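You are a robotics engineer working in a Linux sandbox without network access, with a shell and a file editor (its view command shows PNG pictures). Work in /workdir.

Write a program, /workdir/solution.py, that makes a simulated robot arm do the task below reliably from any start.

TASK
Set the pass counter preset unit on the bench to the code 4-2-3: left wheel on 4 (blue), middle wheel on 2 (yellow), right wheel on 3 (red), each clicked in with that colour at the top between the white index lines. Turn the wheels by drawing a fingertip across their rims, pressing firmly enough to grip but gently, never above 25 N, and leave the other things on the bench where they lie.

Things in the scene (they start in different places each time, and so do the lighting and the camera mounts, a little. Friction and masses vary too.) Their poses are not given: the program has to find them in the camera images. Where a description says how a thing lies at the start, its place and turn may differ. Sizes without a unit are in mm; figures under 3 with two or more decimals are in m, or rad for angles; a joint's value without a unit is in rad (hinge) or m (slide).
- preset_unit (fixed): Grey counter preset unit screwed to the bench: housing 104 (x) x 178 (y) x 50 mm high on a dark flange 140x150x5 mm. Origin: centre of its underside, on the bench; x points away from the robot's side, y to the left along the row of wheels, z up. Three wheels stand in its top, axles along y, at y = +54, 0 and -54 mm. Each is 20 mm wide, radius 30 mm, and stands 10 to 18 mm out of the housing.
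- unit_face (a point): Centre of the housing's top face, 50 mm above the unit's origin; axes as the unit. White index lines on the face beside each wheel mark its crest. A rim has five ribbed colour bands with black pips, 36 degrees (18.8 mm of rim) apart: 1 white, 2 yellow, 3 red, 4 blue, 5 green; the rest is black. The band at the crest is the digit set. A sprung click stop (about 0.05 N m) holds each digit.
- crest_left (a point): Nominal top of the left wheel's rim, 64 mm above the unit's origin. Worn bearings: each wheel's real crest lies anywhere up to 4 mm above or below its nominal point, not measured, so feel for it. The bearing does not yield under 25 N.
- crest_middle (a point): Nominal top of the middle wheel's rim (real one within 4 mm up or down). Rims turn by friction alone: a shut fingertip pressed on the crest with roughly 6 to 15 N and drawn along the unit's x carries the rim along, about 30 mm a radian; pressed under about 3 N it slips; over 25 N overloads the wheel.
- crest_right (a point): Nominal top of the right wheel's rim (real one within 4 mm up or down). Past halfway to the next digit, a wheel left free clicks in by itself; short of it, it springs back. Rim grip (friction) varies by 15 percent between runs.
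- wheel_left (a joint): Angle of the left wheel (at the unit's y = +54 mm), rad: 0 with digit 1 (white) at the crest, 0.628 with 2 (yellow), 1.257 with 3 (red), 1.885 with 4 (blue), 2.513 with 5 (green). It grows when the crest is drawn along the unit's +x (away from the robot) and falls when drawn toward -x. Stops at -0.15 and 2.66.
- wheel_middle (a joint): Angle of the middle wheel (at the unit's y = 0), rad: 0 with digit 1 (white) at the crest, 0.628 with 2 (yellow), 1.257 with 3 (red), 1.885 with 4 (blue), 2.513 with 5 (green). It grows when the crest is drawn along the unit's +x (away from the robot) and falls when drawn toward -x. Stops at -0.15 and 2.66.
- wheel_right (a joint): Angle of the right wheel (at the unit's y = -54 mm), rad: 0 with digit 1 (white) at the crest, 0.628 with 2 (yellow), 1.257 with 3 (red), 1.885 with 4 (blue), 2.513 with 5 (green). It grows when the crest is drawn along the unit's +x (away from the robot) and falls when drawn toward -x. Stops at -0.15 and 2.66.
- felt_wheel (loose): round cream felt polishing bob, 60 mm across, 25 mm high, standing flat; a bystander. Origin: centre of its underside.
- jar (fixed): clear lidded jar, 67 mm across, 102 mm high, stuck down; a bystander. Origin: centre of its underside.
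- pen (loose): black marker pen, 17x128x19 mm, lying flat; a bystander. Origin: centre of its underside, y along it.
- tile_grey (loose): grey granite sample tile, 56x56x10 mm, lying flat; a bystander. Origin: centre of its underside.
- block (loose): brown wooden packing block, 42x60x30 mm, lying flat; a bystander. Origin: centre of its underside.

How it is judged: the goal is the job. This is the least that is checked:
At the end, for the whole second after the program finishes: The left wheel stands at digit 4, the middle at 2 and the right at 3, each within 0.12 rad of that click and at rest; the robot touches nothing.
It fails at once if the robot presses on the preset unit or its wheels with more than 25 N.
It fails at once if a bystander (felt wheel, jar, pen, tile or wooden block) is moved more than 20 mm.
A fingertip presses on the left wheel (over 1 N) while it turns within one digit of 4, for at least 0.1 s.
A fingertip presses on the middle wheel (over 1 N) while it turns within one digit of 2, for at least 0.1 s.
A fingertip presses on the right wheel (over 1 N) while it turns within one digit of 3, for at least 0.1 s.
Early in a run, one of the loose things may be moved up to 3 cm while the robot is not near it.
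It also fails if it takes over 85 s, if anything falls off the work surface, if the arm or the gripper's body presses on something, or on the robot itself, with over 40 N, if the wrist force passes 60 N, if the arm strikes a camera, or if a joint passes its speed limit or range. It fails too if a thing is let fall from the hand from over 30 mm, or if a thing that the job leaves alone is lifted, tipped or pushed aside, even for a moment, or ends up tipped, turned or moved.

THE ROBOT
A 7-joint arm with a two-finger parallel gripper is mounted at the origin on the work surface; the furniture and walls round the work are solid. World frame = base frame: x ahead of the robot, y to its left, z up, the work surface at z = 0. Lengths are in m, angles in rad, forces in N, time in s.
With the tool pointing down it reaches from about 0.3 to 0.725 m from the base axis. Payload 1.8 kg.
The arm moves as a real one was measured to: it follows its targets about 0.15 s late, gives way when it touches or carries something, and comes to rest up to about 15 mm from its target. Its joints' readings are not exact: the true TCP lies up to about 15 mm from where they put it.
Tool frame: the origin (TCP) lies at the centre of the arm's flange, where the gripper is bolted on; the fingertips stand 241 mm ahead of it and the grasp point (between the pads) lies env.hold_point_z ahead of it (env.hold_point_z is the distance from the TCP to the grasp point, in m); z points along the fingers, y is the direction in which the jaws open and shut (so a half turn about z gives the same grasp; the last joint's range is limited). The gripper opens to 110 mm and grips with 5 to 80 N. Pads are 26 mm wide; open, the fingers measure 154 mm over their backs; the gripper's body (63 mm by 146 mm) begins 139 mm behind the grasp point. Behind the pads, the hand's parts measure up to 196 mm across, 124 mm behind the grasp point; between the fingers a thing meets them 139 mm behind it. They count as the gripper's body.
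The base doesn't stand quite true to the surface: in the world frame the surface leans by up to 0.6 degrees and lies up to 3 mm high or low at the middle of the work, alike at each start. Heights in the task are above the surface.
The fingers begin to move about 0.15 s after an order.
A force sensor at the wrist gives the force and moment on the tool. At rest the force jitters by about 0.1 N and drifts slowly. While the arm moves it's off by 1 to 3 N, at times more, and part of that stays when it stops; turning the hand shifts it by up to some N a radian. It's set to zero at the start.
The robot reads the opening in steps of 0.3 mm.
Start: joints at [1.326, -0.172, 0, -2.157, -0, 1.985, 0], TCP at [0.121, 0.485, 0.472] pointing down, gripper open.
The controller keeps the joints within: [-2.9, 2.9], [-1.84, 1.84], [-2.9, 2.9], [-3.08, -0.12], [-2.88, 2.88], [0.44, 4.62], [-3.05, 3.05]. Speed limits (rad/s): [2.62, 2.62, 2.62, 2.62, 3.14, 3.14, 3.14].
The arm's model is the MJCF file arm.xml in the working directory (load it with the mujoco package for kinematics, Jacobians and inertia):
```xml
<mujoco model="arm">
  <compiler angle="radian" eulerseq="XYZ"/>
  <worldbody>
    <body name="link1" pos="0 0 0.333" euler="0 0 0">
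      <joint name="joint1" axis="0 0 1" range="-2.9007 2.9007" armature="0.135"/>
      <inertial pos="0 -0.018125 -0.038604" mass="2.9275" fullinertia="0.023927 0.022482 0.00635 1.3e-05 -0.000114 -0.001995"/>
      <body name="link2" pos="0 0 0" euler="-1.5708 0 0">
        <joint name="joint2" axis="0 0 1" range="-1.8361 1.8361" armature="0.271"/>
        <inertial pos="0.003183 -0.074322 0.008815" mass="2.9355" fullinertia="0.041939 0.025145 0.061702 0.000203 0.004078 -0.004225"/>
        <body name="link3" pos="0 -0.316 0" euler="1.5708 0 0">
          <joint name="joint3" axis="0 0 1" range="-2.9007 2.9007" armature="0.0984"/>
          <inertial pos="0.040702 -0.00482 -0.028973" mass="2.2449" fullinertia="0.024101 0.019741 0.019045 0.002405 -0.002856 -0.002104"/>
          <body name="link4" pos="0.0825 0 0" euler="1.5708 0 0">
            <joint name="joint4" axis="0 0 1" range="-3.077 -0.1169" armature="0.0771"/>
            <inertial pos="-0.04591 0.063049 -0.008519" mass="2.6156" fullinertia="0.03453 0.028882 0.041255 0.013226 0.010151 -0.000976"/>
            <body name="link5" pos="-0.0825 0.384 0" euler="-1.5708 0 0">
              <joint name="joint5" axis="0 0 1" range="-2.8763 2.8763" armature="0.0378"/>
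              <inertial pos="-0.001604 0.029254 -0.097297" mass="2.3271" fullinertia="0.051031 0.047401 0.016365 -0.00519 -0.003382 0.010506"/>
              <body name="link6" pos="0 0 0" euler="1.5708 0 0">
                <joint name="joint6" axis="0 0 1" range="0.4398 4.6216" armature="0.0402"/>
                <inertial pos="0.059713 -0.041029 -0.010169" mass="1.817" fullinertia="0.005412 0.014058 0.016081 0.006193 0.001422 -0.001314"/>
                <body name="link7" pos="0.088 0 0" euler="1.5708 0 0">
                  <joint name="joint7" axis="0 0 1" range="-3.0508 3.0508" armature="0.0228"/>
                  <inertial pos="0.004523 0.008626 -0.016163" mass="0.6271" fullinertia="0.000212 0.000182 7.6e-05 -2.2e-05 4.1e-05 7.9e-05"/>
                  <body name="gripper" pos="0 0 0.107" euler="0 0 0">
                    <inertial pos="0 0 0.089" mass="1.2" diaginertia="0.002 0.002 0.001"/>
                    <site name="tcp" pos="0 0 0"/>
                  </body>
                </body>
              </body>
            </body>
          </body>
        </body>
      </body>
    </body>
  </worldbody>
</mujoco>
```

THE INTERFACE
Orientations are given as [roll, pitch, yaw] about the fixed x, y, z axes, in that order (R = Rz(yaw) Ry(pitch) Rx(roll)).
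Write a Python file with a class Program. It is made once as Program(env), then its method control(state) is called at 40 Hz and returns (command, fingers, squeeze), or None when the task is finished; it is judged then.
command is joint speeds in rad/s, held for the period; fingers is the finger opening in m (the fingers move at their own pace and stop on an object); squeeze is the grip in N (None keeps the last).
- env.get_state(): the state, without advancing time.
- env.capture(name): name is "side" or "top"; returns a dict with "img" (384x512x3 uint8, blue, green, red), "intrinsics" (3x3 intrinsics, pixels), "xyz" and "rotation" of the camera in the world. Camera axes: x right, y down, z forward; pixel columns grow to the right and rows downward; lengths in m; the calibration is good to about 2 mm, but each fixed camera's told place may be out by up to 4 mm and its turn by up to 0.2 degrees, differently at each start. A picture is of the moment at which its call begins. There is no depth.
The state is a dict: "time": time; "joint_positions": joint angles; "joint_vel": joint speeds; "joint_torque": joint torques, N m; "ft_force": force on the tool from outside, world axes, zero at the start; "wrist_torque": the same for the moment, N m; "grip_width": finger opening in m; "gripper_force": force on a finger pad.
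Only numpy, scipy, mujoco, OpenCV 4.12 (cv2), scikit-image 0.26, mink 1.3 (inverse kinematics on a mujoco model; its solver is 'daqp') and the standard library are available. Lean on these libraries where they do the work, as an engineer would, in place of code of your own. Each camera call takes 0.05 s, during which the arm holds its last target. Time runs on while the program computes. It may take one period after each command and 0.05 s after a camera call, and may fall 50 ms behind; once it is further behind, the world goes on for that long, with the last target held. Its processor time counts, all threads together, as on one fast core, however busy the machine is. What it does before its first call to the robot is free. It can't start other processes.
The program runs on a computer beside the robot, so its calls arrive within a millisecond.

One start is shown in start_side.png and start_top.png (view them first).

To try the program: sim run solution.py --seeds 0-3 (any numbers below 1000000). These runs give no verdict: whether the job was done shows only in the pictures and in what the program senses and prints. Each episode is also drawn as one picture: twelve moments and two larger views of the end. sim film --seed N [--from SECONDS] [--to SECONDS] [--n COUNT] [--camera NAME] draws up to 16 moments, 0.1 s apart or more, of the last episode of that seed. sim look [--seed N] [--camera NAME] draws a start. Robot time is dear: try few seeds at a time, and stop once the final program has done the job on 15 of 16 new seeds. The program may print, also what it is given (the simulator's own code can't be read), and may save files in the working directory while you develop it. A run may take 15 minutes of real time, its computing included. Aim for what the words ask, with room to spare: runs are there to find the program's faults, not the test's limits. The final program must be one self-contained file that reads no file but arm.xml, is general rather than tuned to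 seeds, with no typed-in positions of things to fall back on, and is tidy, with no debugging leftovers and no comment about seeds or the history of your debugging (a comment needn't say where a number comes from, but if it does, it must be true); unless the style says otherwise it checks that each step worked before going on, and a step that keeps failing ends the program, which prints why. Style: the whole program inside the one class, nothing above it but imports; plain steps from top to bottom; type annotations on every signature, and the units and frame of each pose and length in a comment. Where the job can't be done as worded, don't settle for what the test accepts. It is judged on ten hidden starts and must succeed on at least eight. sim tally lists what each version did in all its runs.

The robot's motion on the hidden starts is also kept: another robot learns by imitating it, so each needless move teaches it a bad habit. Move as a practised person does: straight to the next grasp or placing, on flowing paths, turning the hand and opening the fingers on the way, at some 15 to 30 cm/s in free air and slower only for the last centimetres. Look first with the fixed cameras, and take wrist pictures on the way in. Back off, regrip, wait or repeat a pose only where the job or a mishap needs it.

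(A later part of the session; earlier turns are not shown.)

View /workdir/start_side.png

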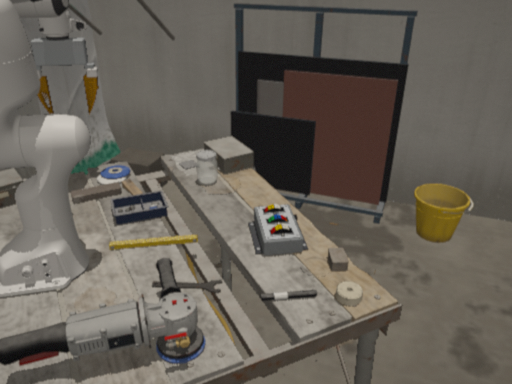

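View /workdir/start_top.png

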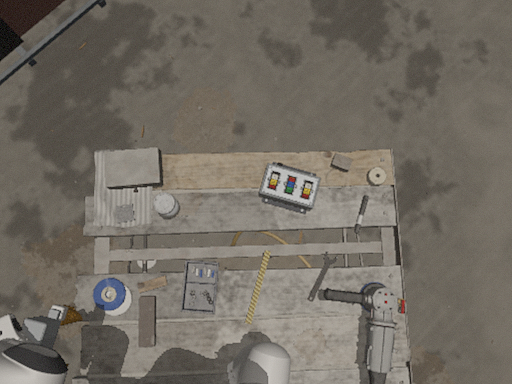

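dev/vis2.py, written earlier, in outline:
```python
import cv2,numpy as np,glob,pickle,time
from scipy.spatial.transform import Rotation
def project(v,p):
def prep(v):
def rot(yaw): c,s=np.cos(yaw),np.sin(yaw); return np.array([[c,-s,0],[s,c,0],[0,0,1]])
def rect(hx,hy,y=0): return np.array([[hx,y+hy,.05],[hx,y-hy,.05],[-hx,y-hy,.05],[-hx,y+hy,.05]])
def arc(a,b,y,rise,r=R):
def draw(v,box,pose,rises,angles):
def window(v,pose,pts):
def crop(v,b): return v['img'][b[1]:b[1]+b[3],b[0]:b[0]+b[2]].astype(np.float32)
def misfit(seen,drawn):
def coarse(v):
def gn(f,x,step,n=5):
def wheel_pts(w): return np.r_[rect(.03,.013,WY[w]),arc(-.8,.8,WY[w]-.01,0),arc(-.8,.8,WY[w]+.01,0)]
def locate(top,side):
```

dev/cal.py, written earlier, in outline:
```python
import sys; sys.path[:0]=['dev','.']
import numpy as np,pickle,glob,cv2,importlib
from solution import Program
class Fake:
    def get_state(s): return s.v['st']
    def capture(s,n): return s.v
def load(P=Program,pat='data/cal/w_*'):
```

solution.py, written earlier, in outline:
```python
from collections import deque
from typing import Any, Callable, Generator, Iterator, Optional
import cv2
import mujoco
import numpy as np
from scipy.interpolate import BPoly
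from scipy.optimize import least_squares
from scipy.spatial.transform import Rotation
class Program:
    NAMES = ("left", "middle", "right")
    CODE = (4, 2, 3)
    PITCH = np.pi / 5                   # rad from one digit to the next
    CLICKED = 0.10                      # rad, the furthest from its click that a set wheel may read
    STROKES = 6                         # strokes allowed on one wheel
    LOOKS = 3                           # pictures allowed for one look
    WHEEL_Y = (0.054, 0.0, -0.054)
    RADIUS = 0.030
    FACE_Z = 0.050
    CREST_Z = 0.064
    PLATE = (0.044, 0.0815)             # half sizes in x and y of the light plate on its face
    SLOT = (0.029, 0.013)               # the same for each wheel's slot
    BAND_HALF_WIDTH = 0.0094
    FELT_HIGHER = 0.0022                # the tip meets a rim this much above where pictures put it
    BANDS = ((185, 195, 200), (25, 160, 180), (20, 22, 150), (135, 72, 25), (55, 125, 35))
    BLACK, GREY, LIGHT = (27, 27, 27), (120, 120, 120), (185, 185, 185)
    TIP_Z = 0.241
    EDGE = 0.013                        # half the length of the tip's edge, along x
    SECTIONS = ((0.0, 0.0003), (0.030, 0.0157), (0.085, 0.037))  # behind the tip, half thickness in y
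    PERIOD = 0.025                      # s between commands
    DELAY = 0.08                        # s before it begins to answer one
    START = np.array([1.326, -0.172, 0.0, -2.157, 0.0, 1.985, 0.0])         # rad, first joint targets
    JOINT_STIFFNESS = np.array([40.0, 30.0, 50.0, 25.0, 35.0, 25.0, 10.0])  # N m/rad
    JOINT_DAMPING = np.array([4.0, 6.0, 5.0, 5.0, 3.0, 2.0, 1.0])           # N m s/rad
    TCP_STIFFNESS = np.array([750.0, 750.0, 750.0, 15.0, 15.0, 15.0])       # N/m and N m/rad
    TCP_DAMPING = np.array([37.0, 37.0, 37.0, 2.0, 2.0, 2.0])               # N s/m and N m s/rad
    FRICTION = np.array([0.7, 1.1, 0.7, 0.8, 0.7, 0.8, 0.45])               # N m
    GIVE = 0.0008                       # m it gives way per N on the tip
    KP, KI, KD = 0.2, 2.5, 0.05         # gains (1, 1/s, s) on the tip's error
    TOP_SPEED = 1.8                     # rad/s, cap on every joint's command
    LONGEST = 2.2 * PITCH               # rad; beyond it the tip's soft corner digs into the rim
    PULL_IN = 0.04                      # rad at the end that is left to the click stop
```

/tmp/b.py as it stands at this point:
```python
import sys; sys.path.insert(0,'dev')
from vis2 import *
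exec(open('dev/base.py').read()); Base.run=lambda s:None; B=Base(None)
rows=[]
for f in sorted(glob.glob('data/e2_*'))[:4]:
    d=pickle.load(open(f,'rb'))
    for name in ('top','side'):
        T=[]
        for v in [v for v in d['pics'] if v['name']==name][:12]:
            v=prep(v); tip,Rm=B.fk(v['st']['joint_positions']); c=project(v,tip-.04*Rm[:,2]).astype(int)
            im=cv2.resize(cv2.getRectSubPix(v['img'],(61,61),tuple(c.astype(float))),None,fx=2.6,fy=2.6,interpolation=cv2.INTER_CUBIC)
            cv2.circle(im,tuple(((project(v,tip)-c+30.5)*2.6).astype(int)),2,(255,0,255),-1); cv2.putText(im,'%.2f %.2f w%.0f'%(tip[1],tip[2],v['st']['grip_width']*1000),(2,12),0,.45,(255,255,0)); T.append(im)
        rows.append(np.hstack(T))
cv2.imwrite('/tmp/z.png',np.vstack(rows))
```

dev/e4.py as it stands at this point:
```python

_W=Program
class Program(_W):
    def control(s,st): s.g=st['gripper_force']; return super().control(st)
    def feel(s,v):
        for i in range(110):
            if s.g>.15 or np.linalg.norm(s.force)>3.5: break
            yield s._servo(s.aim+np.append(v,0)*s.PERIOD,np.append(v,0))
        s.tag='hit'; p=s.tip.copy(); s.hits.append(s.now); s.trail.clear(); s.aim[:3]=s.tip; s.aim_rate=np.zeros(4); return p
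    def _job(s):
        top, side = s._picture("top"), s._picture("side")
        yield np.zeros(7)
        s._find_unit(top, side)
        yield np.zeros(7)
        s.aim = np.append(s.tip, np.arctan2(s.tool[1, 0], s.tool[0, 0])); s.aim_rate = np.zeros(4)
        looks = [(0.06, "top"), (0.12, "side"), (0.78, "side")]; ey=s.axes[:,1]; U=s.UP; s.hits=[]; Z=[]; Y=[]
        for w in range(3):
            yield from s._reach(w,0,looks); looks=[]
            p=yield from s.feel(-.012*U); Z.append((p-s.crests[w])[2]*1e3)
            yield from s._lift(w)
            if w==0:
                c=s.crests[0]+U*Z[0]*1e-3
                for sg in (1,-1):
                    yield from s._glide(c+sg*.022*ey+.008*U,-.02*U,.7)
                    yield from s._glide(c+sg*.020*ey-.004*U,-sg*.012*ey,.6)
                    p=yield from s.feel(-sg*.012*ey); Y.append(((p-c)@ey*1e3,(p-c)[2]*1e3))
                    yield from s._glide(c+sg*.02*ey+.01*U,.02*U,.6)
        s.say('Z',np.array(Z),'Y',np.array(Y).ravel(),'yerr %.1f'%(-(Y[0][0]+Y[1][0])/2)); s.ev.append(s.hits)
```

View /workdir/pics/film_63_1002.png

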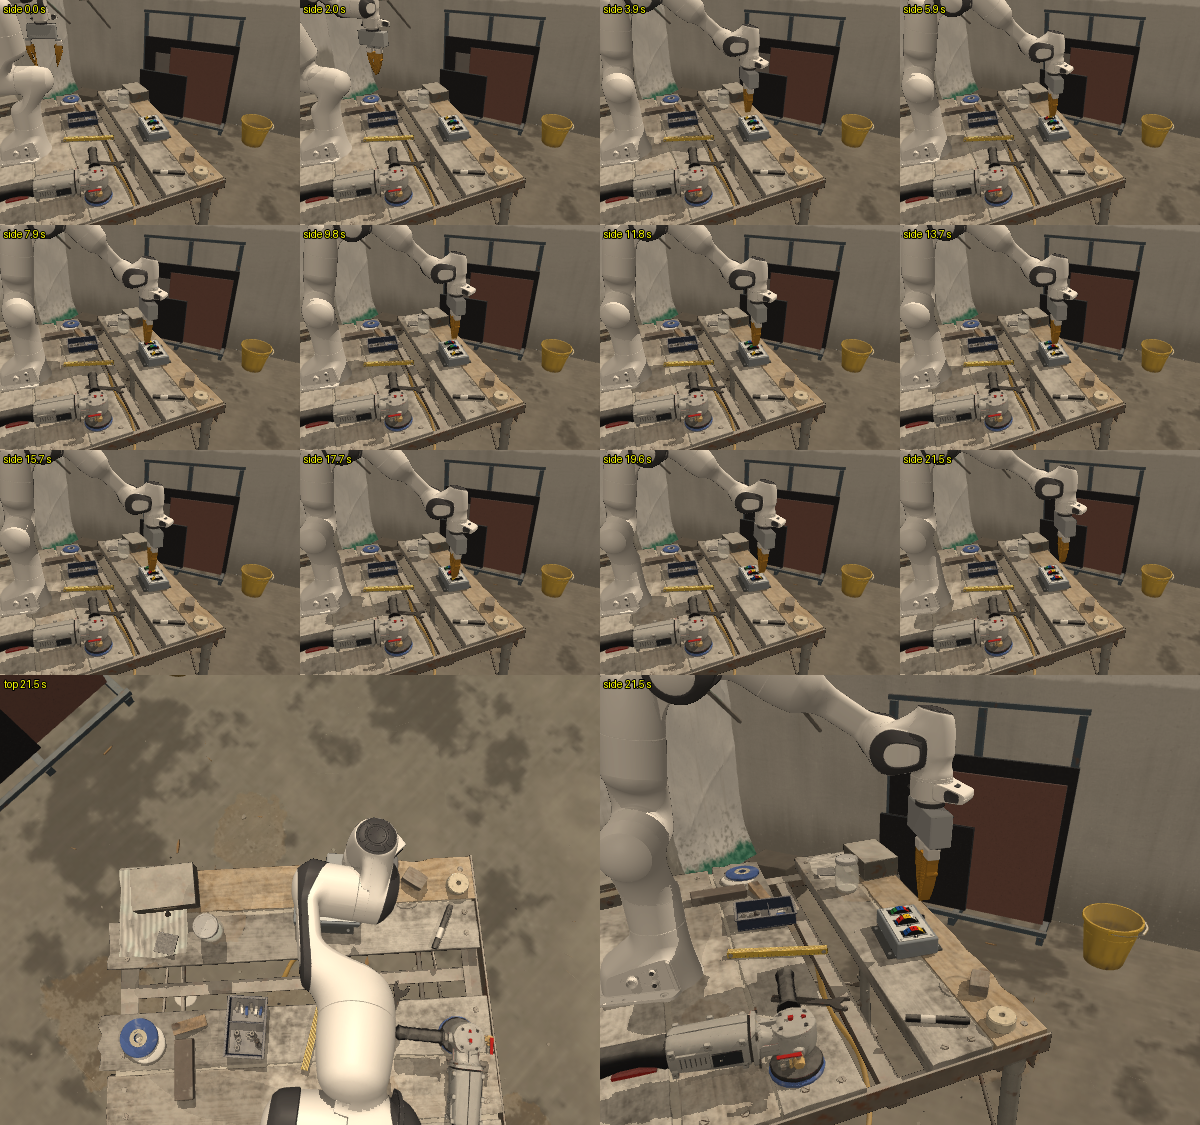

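```bash
cd /workdir; for r in 1005-1008 1009-1012 1013-1016; do sim run solution.py --seeds $r | grep -v -e drawn -e printed | sed 's/(forces smoothed.*limit)//'; done; python - <<'E'
import cv2,numpy as np,glob
T=[]
for s in range(1001,1017):
    im=cv2.imread(sorted(glob.glob('pics/film_*_%d.png'%s))[-1])[675:,600:]
    r=im[195:310,230:400].astype(int); m=((r[...,0]-r[...,2]>45)&(r[...,0]>70))|((r[...,1]-r[...,2]>35)&(r[...,1]-r[...,0]>25)); ys,xs=np.nonzero(m); cy,cx=int(np.median(ys))+195+8,int(np.median(xs))+230+8
    c=cv2.resize(im[cy-32:cy+32,cx-40:cx+40],None,fx=5.5,fy=5.5,interpolation=cv2.INTER_CUBIC); c=(255*(c/255)**.7).astype(np.uint8); cv2.putText(c,str(s),(4,18),0,.6,(255,255,0),2); T.append(c)
cv2.imwrite('/tmp/z.png',np.vstack([np.hstack(T[i:i+4]) for i in range(0,16,4)]))
E
```

View /tmp/z.png

```text
seed 1005: ran (18.46 s, 0.23 s of it while the program computed)
  peaks : {'wrist_N': 9.41, 'joint_speed': 0.24}
    The unit reads 4-2-3.
seed 1006: ran (15.76 s, 0.23 s of it while the program computed)
  peaks : {'wrist_N': 10.01, 'joint_speed': 0.28}
    The unit reads 4-2-3.
seed 1007: ran (17.88 s, 0.23 s of it while the program computed)
  peaks : {'wrist_N': 10.45, 'joint_speed': 0.26}
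    The unit reads 4-2-3.
seed 1008: ran (17.9 s, 0.25 s of it while the program computed)
  peaks : {'wrist_N': 10.15, 'joint_speed': 0.27}
    On the left wheel, the tip slid off the side of the rim.
    The unit reads 4-2-3.
4 run
seed 1009: ran (19.26 s, 0.21 s of it while the program computed)
  peaks : {'wrist_N': 10.08, 'joint_speed': 0.3}
    The unit reads 4-2-3.
seed 1010: ran (20.42 s, 0.22 s of it while the program computed)
  peaks : {'wrist_N': 9.49, 'joint_speed': 0.27}
    On the left wheel, the tip slid off the side of the rim.
    The unit reads 4-2-3.
seed 1011: ran (19.09 s, 0.22 s of it while the program computed)
  peaks : {'wrist_N': 9.39, 'joint_speed': 0.26}
    The unit reads 4-2-3.
seed 1012: ran (20.7 s, 0.23 s of it while the program computed)
  peaks : {'wrist_N': 9.05, 'joint_speed': 0.25}
    The unit reads 4-2-3.
4 run
seed 1013: ran (15.92 s, 0.24 s of it while the program computed)
  peaks : {'wrist_N': 10.06, 'joint_speed': 0.3}
    The unit reads 4-2-3.
seed 1014: ran (17.74 s, 0.22 s of it while the program computed)
  peaks : {'wrist_N': 8.92, 'joint_speed': 0.28}
    The unit reads 4-2-3.
seed 1015: ran (18.9 s, 0.23 s of it while the program computed)
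  peaks : {'wrist_N': 10.08, 'joint_speed': 0.27}
    The unit reads 4-2-3.
seed 1016: ran (20.82 s, 0.25 s of it while the program computed)
  peaks : {'wrist_N': 9.28, 'joint_speed': 0.32}
    The unit reads 4-2-3.
4 run
```

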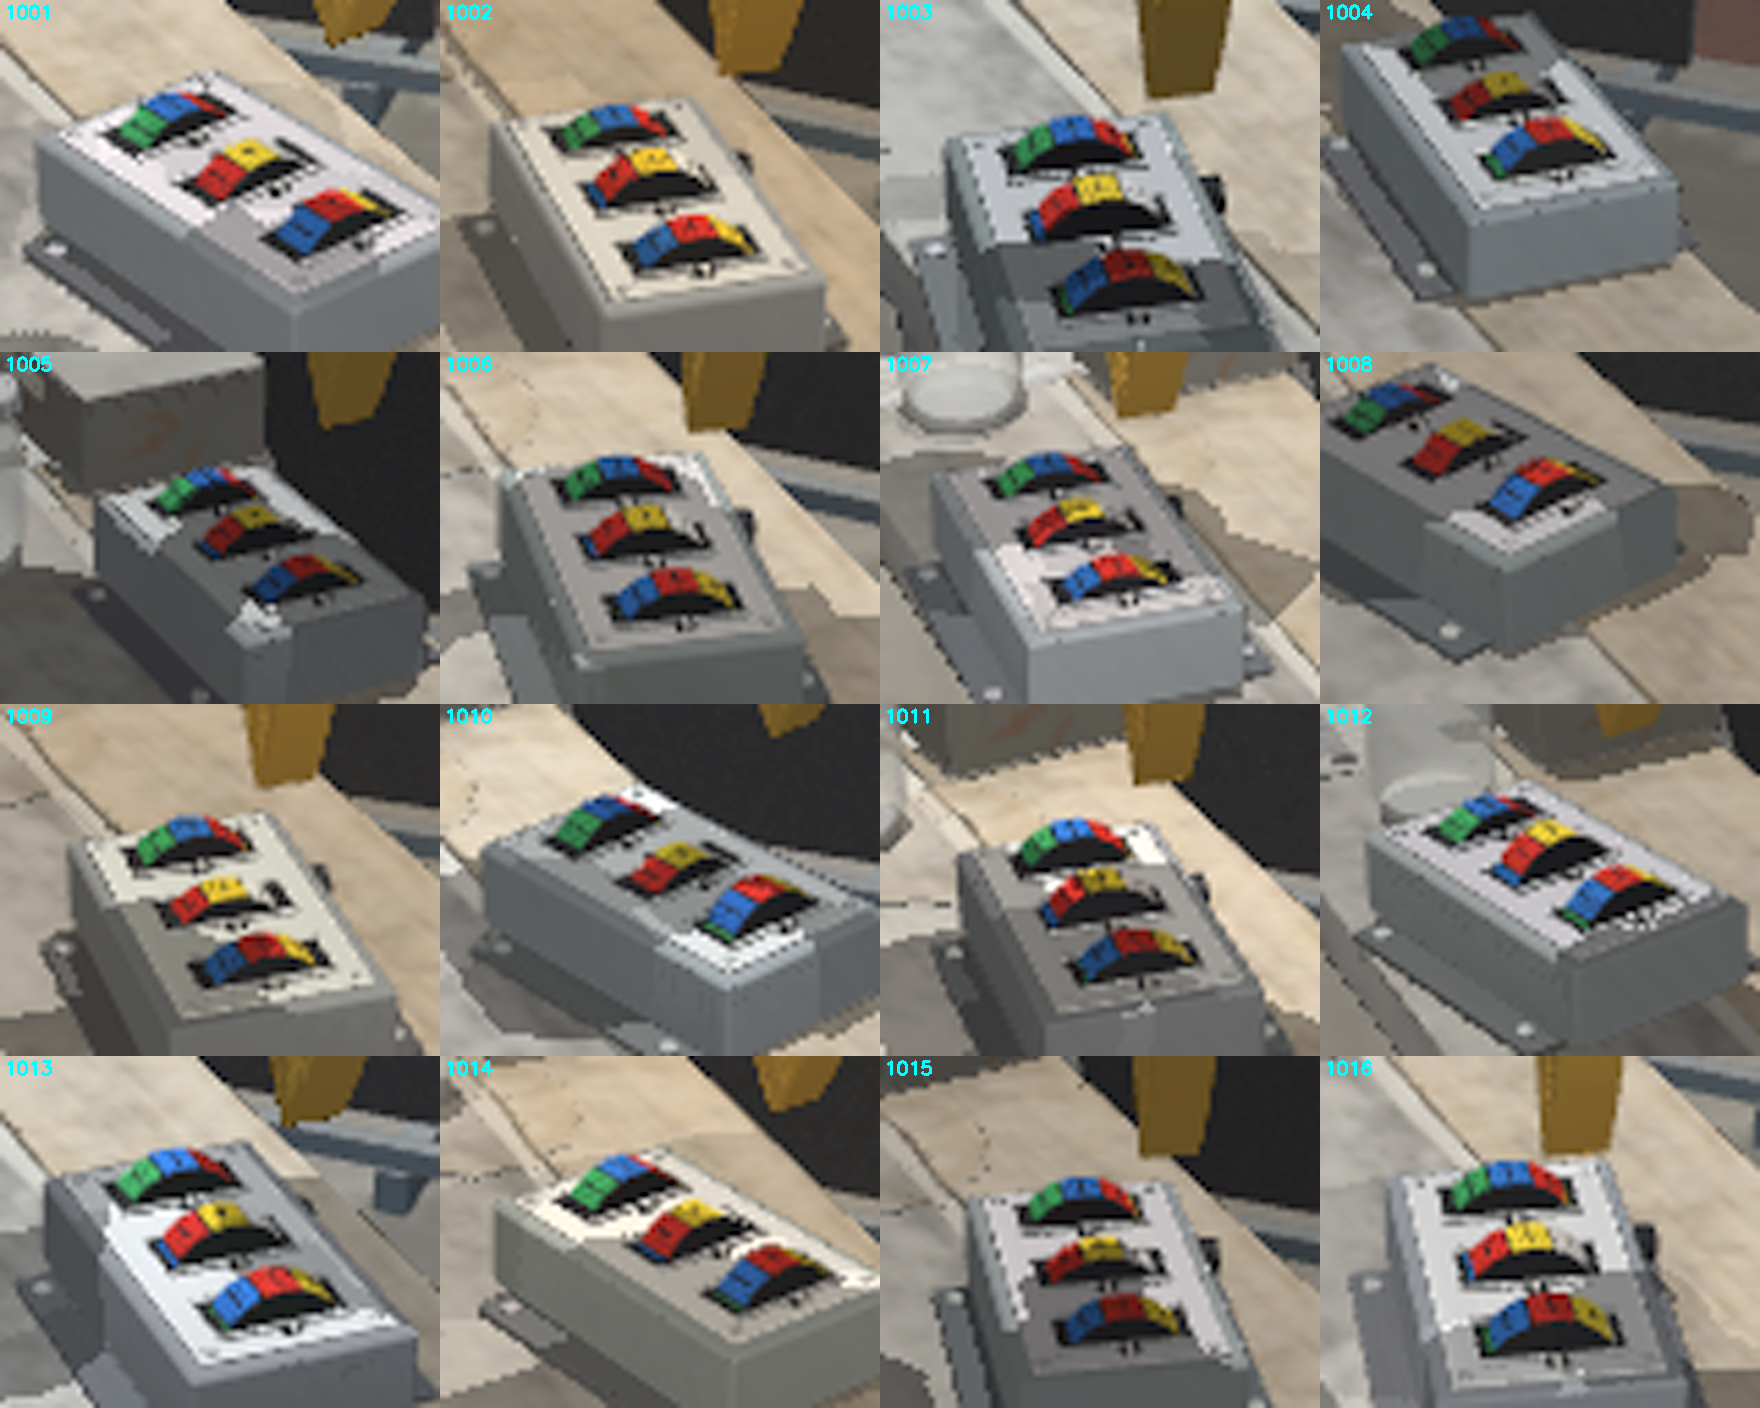

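```bash
cd /workdir; mv data/w_* data/old/; cp solution.py dev/v2.py; cat solution.py dev/wrap.py > dev/run_w.py; for s in 1008 1010; do sim run dev/run_w.py --seeds $s | grep -v -e printed -e drawn; done; python - <<'E'
import sys; sys.path[:0]=['dev','.']
from vis2 import *
np.set_printoptions(precision=1,suppress=True,linewidth=200)
T=[]
for f in sorted(glob.glob('data/w_*')):
  d=pickle.load(open(f,'rb')); Rz=rot(d['pose'][2]); L=d['log']
  i=[k for k in range(1,len(L)) if L[k]['tag']=='lift0' and L[k-1]['tag']!='lift0']
  k=max(i,key=lambda k:abs((L[k]['F']@Rz)[1]))
  for l in L[k-14:k+6]: print('%.2f'%l['time'],l['tag'],(l['tip']-d['crests'][0])@Rz*1e3,l['F']@Rz,l['wrist_torque']@Rz/.348,round(l['gripper_force'],1))
  print()
  from solution import Program
  from cal import Fake
  e=Fake(); p=Program(e); p.shifts=d['shifts']
  for v,nx in zip(d['pics'][2:6],d['pics'][3:7]):
    e.v=v; vv=p._picture(v['name']); p.offsets=nx['offsets']; c=p._project(vv,p._kinematics(vv['joints'],p.offsets)[0]); box=np.r_[c.astype(int)-22,45,45]
    im=cv2.resize(p._crop(vv,box),None,fx=9,fy=9,interpolation=cv2.INTER_CUBIC).clip(0,255).astype(np.uint8)
    cv2.polylines(im,[cv2.convexHull(((p._finger_corners(vv)-box[:2]+.45)*9).astype(np.int32))],True,(255,0,255)); T.append(im)
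cv2.imwrite('/tmp/z.png',np.vstack([np.hstack(T[:4]),np.hstack(T[4:])]))
E
```

View /tmp/z.png

```text
seed 1008: ran (17.95 s, 0.25 s of it while the program computed)
  peaks (forces smoothed over 0.04 s; joint_speed as a share of its limit): {'wrist_N': 10.15, 'joint_speed': 0.27}
    unit [0.54 0.04 0.29] digits [1.9  4.94 1.26] rise [-4.47 -3.24 -2.19]
     sight top True t 0.62 offset [-3.59 -3.13 -3.63] mis 0.13
     sight side True t 3.00 offset [-3.1  -0.61  0.93] mis 0.03
     sight side True t 3.17 offset [-2.92 -0.48  0.82] mis 0.04
     sight side True t 3.35 offset [-2.71 -0.26  1.11] mis 0.05
     touch 0 corr [ 2.24  3.47 -2.27] at [-13.91   2.33   0.4 ] None
     draw 0 asked 2.03 rolled 1.88 F med 7.1 max 10.4 the tip slid off the side of the rim
    On the left wheel, the tip slid off the side of the rim.
     read 0 t 6.15 err -0.036 mis 0.28
     touch 1 corr [ 0.08  0.19 -0.65] at [ 7.05 -0.43  0.81] None
     draw 1 asked -0.88 rolled -0.78 F med 6.3 max 8.9 None
     read 1 t 9.07 err 1.253 mis 0.30
     touch 1 corr [-0.05  0.01 -0.15] at [15.8  -0.11  0.17] None
     draw 1 asked -1.93 rolled -1.89 F med 6.5 max 9.3 None
     read 1 t 12.43 err 0.000 mis 0.17
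     touch 2 corr [-0. -0.  0.] at [-13.21  -0.38  -0.  ] None
     draw 2 asked 1.68 rolled 1.67 F med 7.2 max 9.9 None
     read 2 t 15.82 err 0.014 mis 0.25
    The unit reads 4-2-3.
1 run
seed 1010: ran (20.47 s, 0.22 s of it while the program computed)
  peaks (forces smoothed over 0.04 s; joint_speed as a share of its limit): {'wrist_N': 9.49, 'joint_speed': 0.27}
    unit [0.61 0.02 0.29] digits [1.94 4.9  1.32] rise [-0.92 -4.81  0.3 ]
     sight top True t 0.64 offset [-10.04  -0.94  -2.38] mis 0.19
     sight side True t 3.17 offset [-9.66  9.71 -3.44] mis 0.09
     sight side True t 3.37 offset [-9.16 10.23 -3.28] mis 0.08
     sight side True t 3.54 offset [-8.54 11.19 -2.58] mis 0.09
     touch 0 corr [-0.09 -0.13  0.09] at [-16.    -1.03  -0.16] None
     draw 0 asked 1.99 rolled -0.02 F med 3.4 max 5.9 the tip slid off the side of the rim
    On the left wheel, the tip slid off the side of the rim.
     read 0 t 5.42 err -1.250 mis 0.18
     touch 0 corr [ 0.12  0.11 -0.21] at [-15.69   0.64   0.2 ] None
     draw 0 asked 1.93 rolled 1.92 F med 7.1 max 10.1 None
     read 0 t 8.69 err 0.000 mis 0.42
     touch 1 corr [-0.06  0.1  -0.41] at [ 6.36 -0.64  0.77] None
     draw 1 asked -0.84 rolled -0.74 F med 6.7 max 8.7 None
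     read 1 t 11.62 err 1.259 mis 0.31
     touch 1 corr [-0.11 -0.01 -0.13] at [16.29  0.76  0.16] None
     draw 1 asked -1.94 rolled -1.92 F med 7.2 max 9.4 None
     read 1 t 14.97 err -0.009 mis 0.19
     touch 2 corr [ 0.01  0.02 -0.04] at [-12.85  -1.01   0.16] None
     draw 2 asked 1.61 rolled 1.61 F med 7.2 max 9.5 None
     read 2 t 18.32 err -0.003 mis 0.30
    The unit reads 4-2-3.
1 run
5.33 stroke0 [ 5.6  2.7 -0.7] [-3.4 -1.1  8.4] [-1.2  2.8 -0.1] 3.9
5.35 stroke0 [ 6.5  2.7 -0.7] [-3.  -1.   7.9] [-1.2  2.7 -0.2] 3.8
5.38 stroke0 [ 7.6  2.7 -0.7] [-3.  -0.6  7.7] [-1.4  2.4 -0.1] 3.5
5.40 stroke0 [ 8.9  2.8 -0.6] [-2.6 -1.   7.1] [-1.5  2.  -0.1] 3.2
5.42 stroke0 [10.3  2.8 -0.6] [-3.1 -1.3  6.1] [-1.5  1.6 -0.1] 2.8
5.45 stroke0 [11.8  2.9 -0.6] [-2.4 -1.7  5.2] [-1.5  1.2 -0.1] 2.5
5.47 stroke0 [13.3  2.9 -0.7] [-1.8 -1.5  5.1] [-1.5  0.6 -0.2] 2.2
5.50 stroke0 [14.8  3.  -0.9] [-0.5 -1.8  4.9] [-1.5  0.1 -0.2] 2.0
5.53 stroke0 [16.1  3.  -1.3] [ 0.8 -1.6  4.8] [-1.5 -0.4 -0.1] 2.0
5.55 stroke0 [17.3  3.  -1.8] [ 1.1 -1.6  5.1] [-1.5 -1.  -0.2] 2.2
5.58 stroke0 [18.4  3.  -2.4] [ 1.5 -1.   5.7] [-1.5 -1.5 -0.2] 2.5
5.60 stroke0 [19.3  3.  -3. ] [ 2.3 -1.3  5.4] [-1.5 -2.  -0.2] 2.8
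5.62 stroke0 [20.2  3.  -3.5] [ 2.6 -1.9  6. ] [-1.4 -2.5 -0.2] 2.9
5.65 stroke0 [21.   2.9 -4. ] [ 2.2 -1.1  6.4] [-1.4 -2.2 -0.2] 3.0
5.67 lift0 [21.4  4.9 -4.5] [0.8 7.7 7.6] [ 9.4 -1.4 -0.6] 7.5
5.70 lift0 [21.4  7.5 -5. ] [1.2 5.8 9.9] [ 5.7 -1.8 -0.3] 7.0
5.72 lift0 [22.  10.  -5.3] [1.5 4.7 8. ] [ 4.  -1.4 -0.3] 3.6
5.75 lift0 [22.1 12.  -5.4] [1.3 2.6 2.3] [ 1.  -1.  -0.2] 0.5
5.78 lift0 [22.  13.  -5.7] [-0.6  3.  -0.2] [ 1.1  0.2 -0.2] 0.2
5.80 lift0 [21.9 13.  -6. ] [0.5 2.8 0.6] [ 1.1 -0.7 -0.2] 0.5

4.59 stroke0 [-15.82  -1.07  -1.12] [-0.38  0.62  2.03] [0.12 0.42 0.42] 1.0
4.62 stroke0 [-15.75  -1.07  -1.46] [-0.48  0.29  2.75] [0.16 0.62 0.41] 1.3
4.64 stroke0 [-15.7   -1.09  -1.53] [-0.59  0.46  2.05] [0.18 0.72 0.44] 1.4
4.67 stroke0 [-15.71  -1.09  -1.53] [-0.7   0.43  3.62] [0.17 0.73 0.45] 1.3
4.69 stroke0 [-15.66  -1.1   -1.45] [-1.    0.69  3.48] [0.24 1.   0.45] 1.3
4.72 stroke0 [-15.67  -1.09  -1.47] [-0.45  0.73  2.81] [0.18 0.62 0.45] 1.3
4.74 stroke0 [-15.75  -1.08  -1.55] [-0.58  0.68  3.13] [0.19 0.59 0.47] 1.4
4.77 stroke0 [-15.8   -1.1   -1.58] [-0.47  0.63  3.31] [0.19 0.59 0.43] 1.4
4.79 stroke0 [-15.9   -1.08  -1.67] [-0.47  0.49  3.26] [0.24 0.53 0.43] 1.4
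4.82 stroke0 [-16.03  -1.08  -1.83] [-0.28  0.58  3.62] [0.24 0.34 0.45] 1.6
4.84 stroke0 [-16.17  -1.07  -2.02] [-0.35  0.5   4.  ] [0.23 0.18 0.43] 1.7
4.87 stroke0 [-16.29  -1.07  -2.26] [-0.18  0.53  4.48] [0.22 0.07 0.42] 2.0
4.89 stroke0 [-16.35  -1.05  -2.52] [-0.5   0.63  5.13] [0.22 0.08 0.44] 2.3
4.92 stroke0 [-16.37  -1.08  -2.79] [-0.69  0.73  5.81] [0.24 0.16 0.44] 2.7
4.94 lift0 [-16.33  -1.85  -3.  ] [-0.5  -8.99  6.35] [-11.82   0.99   0.23] 8.2
4.97 lift0 [-16.61  -4.53  -3.07] [-0.11 -1.5   4.85] [-1.72 -0.09  0.41] 1.8
4.99 lift0 [-17.19  -5.97  -3.38] [-1.76 -7.3   8.25] [-8.27  1.05  0.32] 5.7
5.02 lift0 [-17.51  -7.94  -3.43] [-0.8 -4.4  5.5] [-3.73  0.51  0.4 ] 2.3
5.04 lift0 [-17.61  -9.18  -3.38] [ 0.31 -2.35  2.  ] [-1.45  0.14  0.41] 0.6
5.07 lift0 [-17.72  -9.79  -3.4 ] [ 0.16 -1.75  0.87] [-0.98  0.16  0.39] 0.4
```

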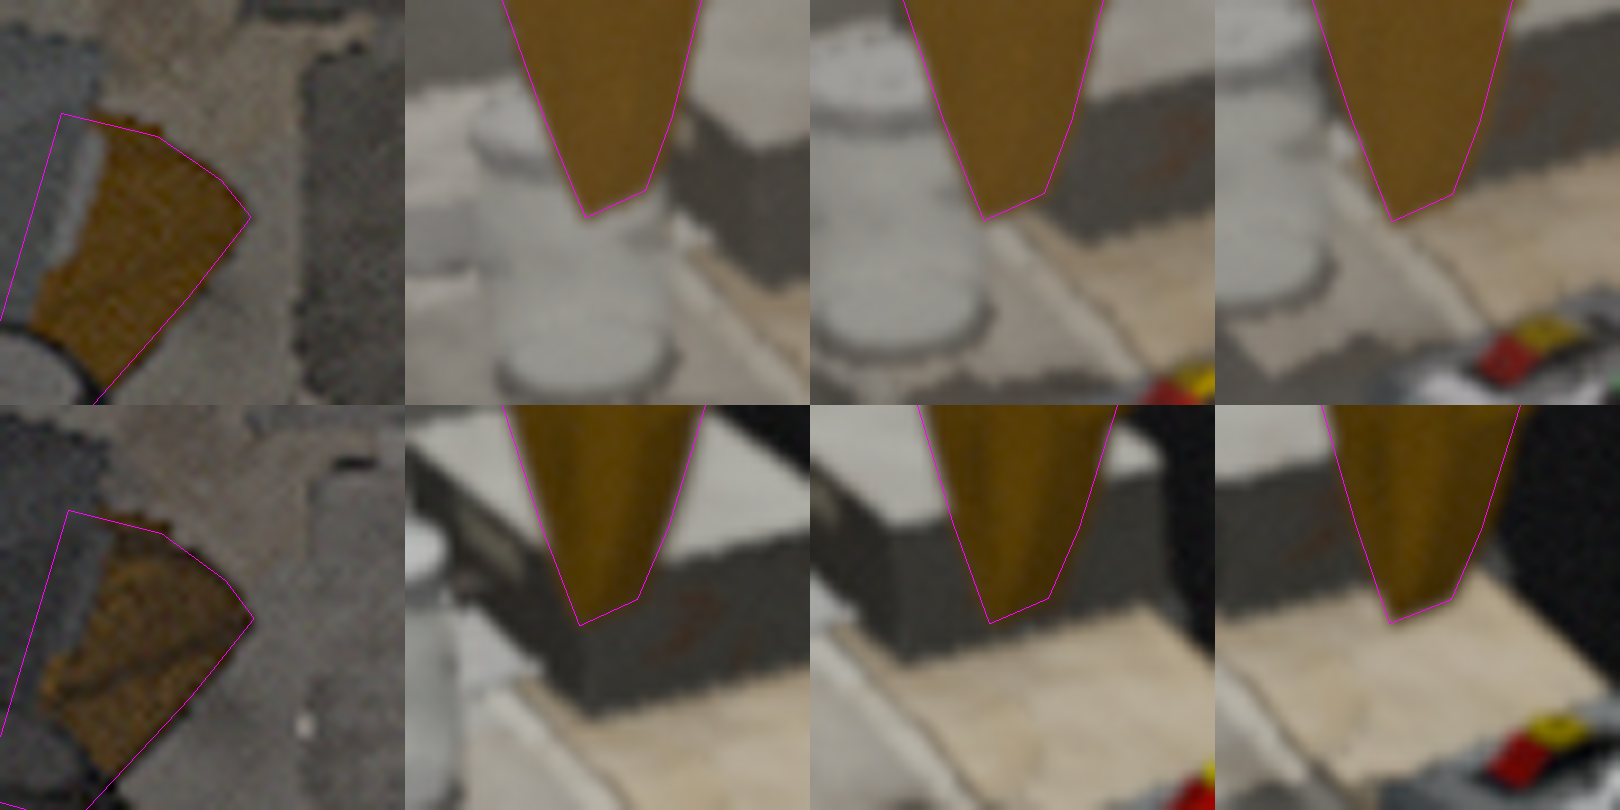

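```bash
cd /workdir; mv data/w_* data/old/; python - <<'E'
s=open('dev/e4.py').read()
s=s.replace('''        top, side = s._picture("top"), s._picture("side")
''','''        s.scene={c:s._picture(c) for c in ("top","side")}; top,side=s.scene["top"],s.scene["side"]
''').replace('''        s.aim = np.append(s.tip, np.arctan2(s.tool[1, 0], s.tool[0, 0])); s.aim_rate = np.zeros(4)
''','').replace('looks = [(0.06, "top"), (0.12, "side"), (0.78, "side")]','s.sightings=[(0.05, "top"), (0.73, "side"), (0.78, "side"), (0.83, "side")]').replace('s._reach(w,0,looks); looks=[]','s._reach(w,0)').replace('for w in range(3):','for w in range(1):')
s=s.replace("                    yield from s._glide(c+sg*.02*ey+.01*U,.02*U,.6)","                    if sg>0: yield from s._glide(c+sg*.02*ey+.01*U,.02*U,.6)")
open('dev/e5.py','w').write(s)
E
cat solution.py dev/wrap.py dev/e5.py > dev/run_e5.py; for s in 1008 1010 1001 1005 1011-1012 1014; do sim run dev/run_e5.py --seeds $s | grep -e seed.*ran -e yerr -e unit -e Err; done; mkdir -p data/cal2; mv data/w_* data/cal2/
```

```text
seed 1008: ran (10.5 s, 0.25 s of it while the program computed)
    unit [0.54 0.04 0.29] digits [1.9  4.94 1.26] rise [-4.47 -3.24 -2.19]
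    Z [2.15] Y [  8.49  -3.94 -18.79  -4.71] yerr 5.1
seed 1010: ran (10.77 s, 0.22 s of it while the program computed)
    unit [0.61 0.02 0.29] digits [1.94 4.9  1.32] rise [-0.92 -4.81  0.3 ]
    Z [0.54] Y [18.11 -4.57 -9.13 -3.59] yerr -4.5
seed 1001: ran (11.12 s, 0.25 s of it while the program computed)
    unit [ 0.57 -0.1   0.21] digits [0.96 3.98 1.92] rise [-4.2  -4.08 -2.84]
    Z [1.34] Y [ 13.15  -3.62 -13.91  -3.8 ] yerr 0.4
seed 1005: ran (10.4 s, 0.23 s of it while the program computed)
    unit [0.59 0.13 0.09] digits [1.92 4.97 0.99] rise [-1.72 -0.22 -3.53]
    Z [0.77] Y [ 15.87  -5.34 -11.89  -3.89] yerr -2.0
seed 1011: ran (10.52 s, 0.22 s of it while the program computed)
    unit [ 0.55  0.06 -0.12] digits [1.01 4.05 1.35] rise [ 1.51  1.66 -1.45]
    Z [1.85] Y [  8.03  -3.78 -19.36  -4.82] yerr 5.7
seed 1012: ran (9.89 s, 0.24 s of it while the program computed)
    unit [0.5  0.12 0.27] digits [1.43 4.96 1.93] rise [-4.1   3.3   0.54]
    Z [3.9] Y [ 10.31  -4.62 -17.81  -4.52] yerr 3.8
seed 1014: ran (10.59 s, 0.22 s of it while the program computed)
    unit [0.56 0.   0.3 ] digits [1.56 4.   1.96] rise [ 0.15 -1.28 -0.41]
    Z [0.47] Y [ 16.53  -4.61 -11.02  -3.53] yerr -2.8
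```

```bash
cd /workdir; cat > dev/cal5.py <<'E'
import sys; sys.path[:0]=['dev','.']
from cal import *
Z=np.zeros(10)
key=lambda d:round(d['pics'][0]['xyz'][0],5)
X={}
for f in sorted(glob.glob('data/e2_*'))+sorted(glob.glob('data/old/w_*')):
    d=pickle.load(open(f,'rb')); X.setdefault(key(d),[]).extend([v for v in d['pics'][2:] if v['name']=='side' and v['tag'][:4]!='lift' and v['tag']!='end'])
S=[]
for d,e,p in load(pat='data/cal*/w_*'):
    H=hits(d); E=[(p._kinematics(q,Z)[0]-p.crests[w])@p.axes*1e3 for q,w in zip(H,(0,0,0,1,2))]
    ty=-(E[1][1]+E[2][1])/2; tz=-E[0][2]; V=[]; p.scene={}
    for v in d['pics'][:2]: e.v=v; p.scene[v['name']]=p._picture(v['name'])
    e.v=d['pics'][2]; top=p._picture('top')
    for v in d['pics'][3:-1]+X.get(key(d),[])[::-1]:
        e.v=v; vv=p._picture('side'); tip=p._kinematics(vv['joints'],Z)[0]
        if np.linalg.norm(tip-p.crests[0])<.13: V.append(vv)
    S.append((p,ty,tz,V[:4],top,H[0]))
def sight(p,view,R=10,local=0,dil=True,sec=None,cam='side',sig=1.2):
    p.SECTIONS=sec or Program.SECTIONS; radius=20 if cam=='side' else 11
    tip=p._kinematics(view['joints'],Z)[0]; centre,corners=p._project(view,tip),p._finger_corners(view); search=10
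    box=np.r_[centre.astype(int)-radius,2*radius+1,2*radius+1]; ft=np.hypot(*np.mgrid[-radius:radius+1,-radius:radius+1])
    big=box+[-search,-search,2*search,2*search]; c=p._crop(view,big)
    b=cv2.blur(p._crop(p.scene[cam],big),(3,3))+1; k=np.clip(b[...,2]/b[...,0],.9,1.5)
    o0=c[...,2]-k*c[...,0]; o=np.clip(o0/np.median(o0[o0>np.percentile(o0,98)/2]),-.3,1); pt=p._paint_fingers(corners,box)
    r=p._match(o,pt,ft<=radius,cv2.TM_SQDIFF); sl=np.s_[r[1]:r[1]+box[3],r[0]:r[0]+box[2]]; seen=o[sl]
    mask=(ft<=R)&(cv2.dilate(pt,np.ones((5,5)))>.3); out=np.sign(corners-centre)*[dil and cam=='side',0]
    paint=lambda x:p._paint_fingers(corners+x[:2]+out*x[2],box)
    f,m=p._fit(lambda x:(seen-paint(x))[mask],np.zeros(3),np.full(3,.3))
    for it in range(local):
        w=(paint(f)>.93).astype(np.float32); lv=cv2.GaussianBlur(o0[sl]*w,(0,0),sig)+1e-6*np.mean(o0[sl][w>0]); lv/=cv2.GaussianBlur(w,(0,0),sig)+1e-6
        seen=np.clip(o0[sl]/lv,-.3,1.1); f,m=p._fit(lambda x:(seen-paint(x))[mask],f,np.full(3,.3))
    return r-search+f[:2],tip,f[2],m
def test(**kw):
    Rr=[];W=[];M=[]
    for p,ty,tz,V,*_ in S:
        r=[]
        for v in V:
            o,c,w,m=sight(p,v,**kw); J=np.array([(p._project(v,c+a*1e-3)-p._project(v,c)) for a in p.axes.T]).T
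            r.append(ty-np.linalg.solve(J[:,:2],o-J[:,2]*tz)[1]); W.append(w); M.append(m)
        Rr.append(r)
    m=np.array([np.mean(r) for r in Rr])
    print(kw,m.round(1),'mean %.1f sd %.2f within %.2f w %.2f/%.2f mis %.2f'%(m.mean(),m.std(),np.std(np.concatenate([np.array(r)-np.mean(r) for r in Rr if len(r)>1])),np.mean(W),np.std(W),max(M)))
if __name__=='__main__':
  print(np.array([s[0].pose[2] for s in S]),[len(s[3]) for s in S]); print('ty',np.array([s[1] for s in S]),'\ntz',np.array([s[2] for s in S]))
  for R in (7,10,14):
    for local in (0,1,2):
        for dil in (True,False): test(R=R,local=local,dil=dil)
E
OMP_NUM_THREADS=1 python dev/cal5.py
```

```text
[-0.24  0.    0.27  0.07 -0.15 -0.07 -0.07 -0.41  0.29  0.29  0.21  0.09  0.27 -0.12  0.3 ] [4, 4, 4, 4, 4, 4, 1, 4, 4, 4, 3, 3, 3, 3, 3]
ty [ 8.22  7.56 13.49  5.33  4.92  7.21  6.38  6.51  6.42  9.26  3.67  2.33  5.56  7.33  9.79] 
tz [-2.64 -3.25 -2.66 -3.57 -1.99 -3.27 -3.21 -3.83 -1.98 -3.2  -2.93 -3.1  -1.98 -3.65 -2.56]
{'R': 7, 'local': 0, 'dil': True} [-0.5  2.3 -0.3 -0.8 -0.5  1.  -1.8  0.5  1.6 -4.9 -0.7 -2.7 -2.7  1.5 -2.4] mean -0.7 sd 1.89 within 1.35 w -0.06/0.25 mis 0.11
{'R': 7, 'local': 0, 'dil': False} [-1.2  2.3  1.  -0.3 -1.   1.7 -2.8  0.4  2.4 -4.6 -1.2 -4.7 -2.7  1.1 -2.2] mean -0.8 sd 2.23 within 1.34 w 0.00/0.00 mis 0.11
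{'R': 7, 'local': 1, 'dil': True} [-0.2  2.4  0.2 -0.8  0.3  1.5 -0.8  1.2  2.4 -3.6 -0.2 -2.3 -2.6  2.7 -2.1] mean -0.1 sd 1.88 within 1.26 w -0.02/0.25 mis 0.08
{'R': 7, 'local': 1, 'dil': False} [-0.9  2.8  1.4 -0.2 -0.5  1.9 -1.1  1.1  3.  -3.5  0.1 -4.6 -2.5  1.5 -1.4] mean -0.2 sd 2.15 within 1.27 w 0.00/0.00 mis 0.11
{'R': 7, 'local': 2, 'dil': True} [-0.2  2.4  0.2 -0.8  0.3  1.5 -0.8  1.2  2.4 -3.4 -0.2 -2.3 -2.6  2.8 -2.1] mean -0.1 sd 1.86 within 1.26 w -0.01/0.25 mis 0.08
{'R': 7, 'local': 2, 'dil': False} [-0.9  2.8  1.4 -0.2 -0.5  1.9 -1.1  1.   3.  -3.3 -0.1 -4.5 -2.5  1.5 -1.4] mean -0.2 sd 2.11 within 1.30 w 0.00/0.00 mis 0.11
{'R': 10, 'local': 0, 'dil': True} [-0.5  2.5 -0.2 -1.  -0.5  1.1 -2.2  0.3  1.9 -4.6 -0.9 -3.2 -2.6  2.3 -2.3] mean -0.7 sd 2.02 within 1.45 w -0.01/0.26 mis 0.10
{'R': 10, 'local': 0, 'dil': False} [-1.4  2.6  1.2  0.1 -1.1  0.2 -2.1 -0.1  3.2 -4.3 -1.  -5.  -3.2  0.9 -2.4] mean -0.8 sd 2.27 within 1.35 w 0.00/0.00 mis 0.12
{'R': 10, 'local': 1, 'dil': True} [-0.1  2.5  0.3 -1.   0.6  1.3 -1.4  0.7  2.1 -3.5 -0.6 -2.4 -2.4  2.4 -1.8] mean -0.2 sd 1.80 within 1.35 w 0.02/0.28 mis 0.08
{'R': 10, 'local': 1, 'dil': False} [-0.6  2.6  1.4  0.1  0.   1.3 -1.8  0.   3.3 -2.6 -0.2 -4.8 -2.7  2.2 -1.2] mean -0.2 sd 2.13 within 1.28 w 0.00/0.00 mis 0.11
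{'R': 10, 'local': 2, 'dil': True} [-0.1  2.5  0.3 -1.   0.6  1.3 -1.2  0.7  2.1 -3.5 -0.7 -2.4 -2.4  2.4 -1.8] mean -0.2 sd 1.80 within 1.35 w 0.02/0.28 mis 0.08
{'R': 10, 'local': 2, 'dil': False} [-0.6  2.6  1.4  0.1  0.   1.3 -1.8  0.   3.3 -2.6 -0.2 -4.8 -2.7  2.2 -0.9] mean -0.2 sd 2.13 within 1.30 w 0.00/0.00 mis 0.11
{'R': 14, 'local': 0, 'dil': True} [-0.8  2.3 -0.  -1.5 -0.6  1.1 -2.   0.6  1.7 -4.7 -0.7 -3.5 -3.   2.2 -2.5] mean -0.8 sd 2.04 within 1.48 w 0.00/0.28 mis 0.09
{'R': 14, 'local': 0, 'dil': False} [-1.5  3.2  0.8  0.3 -1.5  0.2 -3.  -0.3  3.4 -4.7 -0.5 -5.6 -2.4  0.2 -1.9] mean -0.9 sd 2.41 within 1.55 w 0.00/0.00 mis 0.12
{'R': 14, 'local': 1, 'dil': True} [-0.2  2.4  0.3 -1.2 -0.2  1.6 -2.   1.2  2.2 -3.9 -0.6 -3.5 -2.9  2.3 -2.1] mean -0.4 sd 2.05 within 1.46 w 0.03/0.30 mis 0.08
{'R': 14, 'local': 1, 'dil': False} [-0.6  3.2  1.2  0.6 -1.   0.8 -1.3  0.1  3.6 -2.4 -0.2 -5.5 -2.3  0.2 -1.3] mean -0.3 sd 2.15 within 1.57 w 0.00/0.00 mis 0.11
{'R': 14, 'local': 2, 'dil': True} [-0.2  2.4  0.3 -1.2 -0.2  1.9 -2.   1.2  2.2 -3.9 -0.6 -3.5 -2.9  2.3 -2. ] mean -0.4 sd 2.06 within 1.46 w 0.03/0.29 mis 0.08
{'R': 14, 'local': 2, 'dil': False} [-0.6  3.2  1.2  0.6 -1.   0.8 -1.3  0.1  3.6 -2.1 -0.2 -5.5 -2.3  0.2 -1.2] mean -0.3 sd 2.14 within 1.54 w 0.00/0.00 mis 0.10
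```

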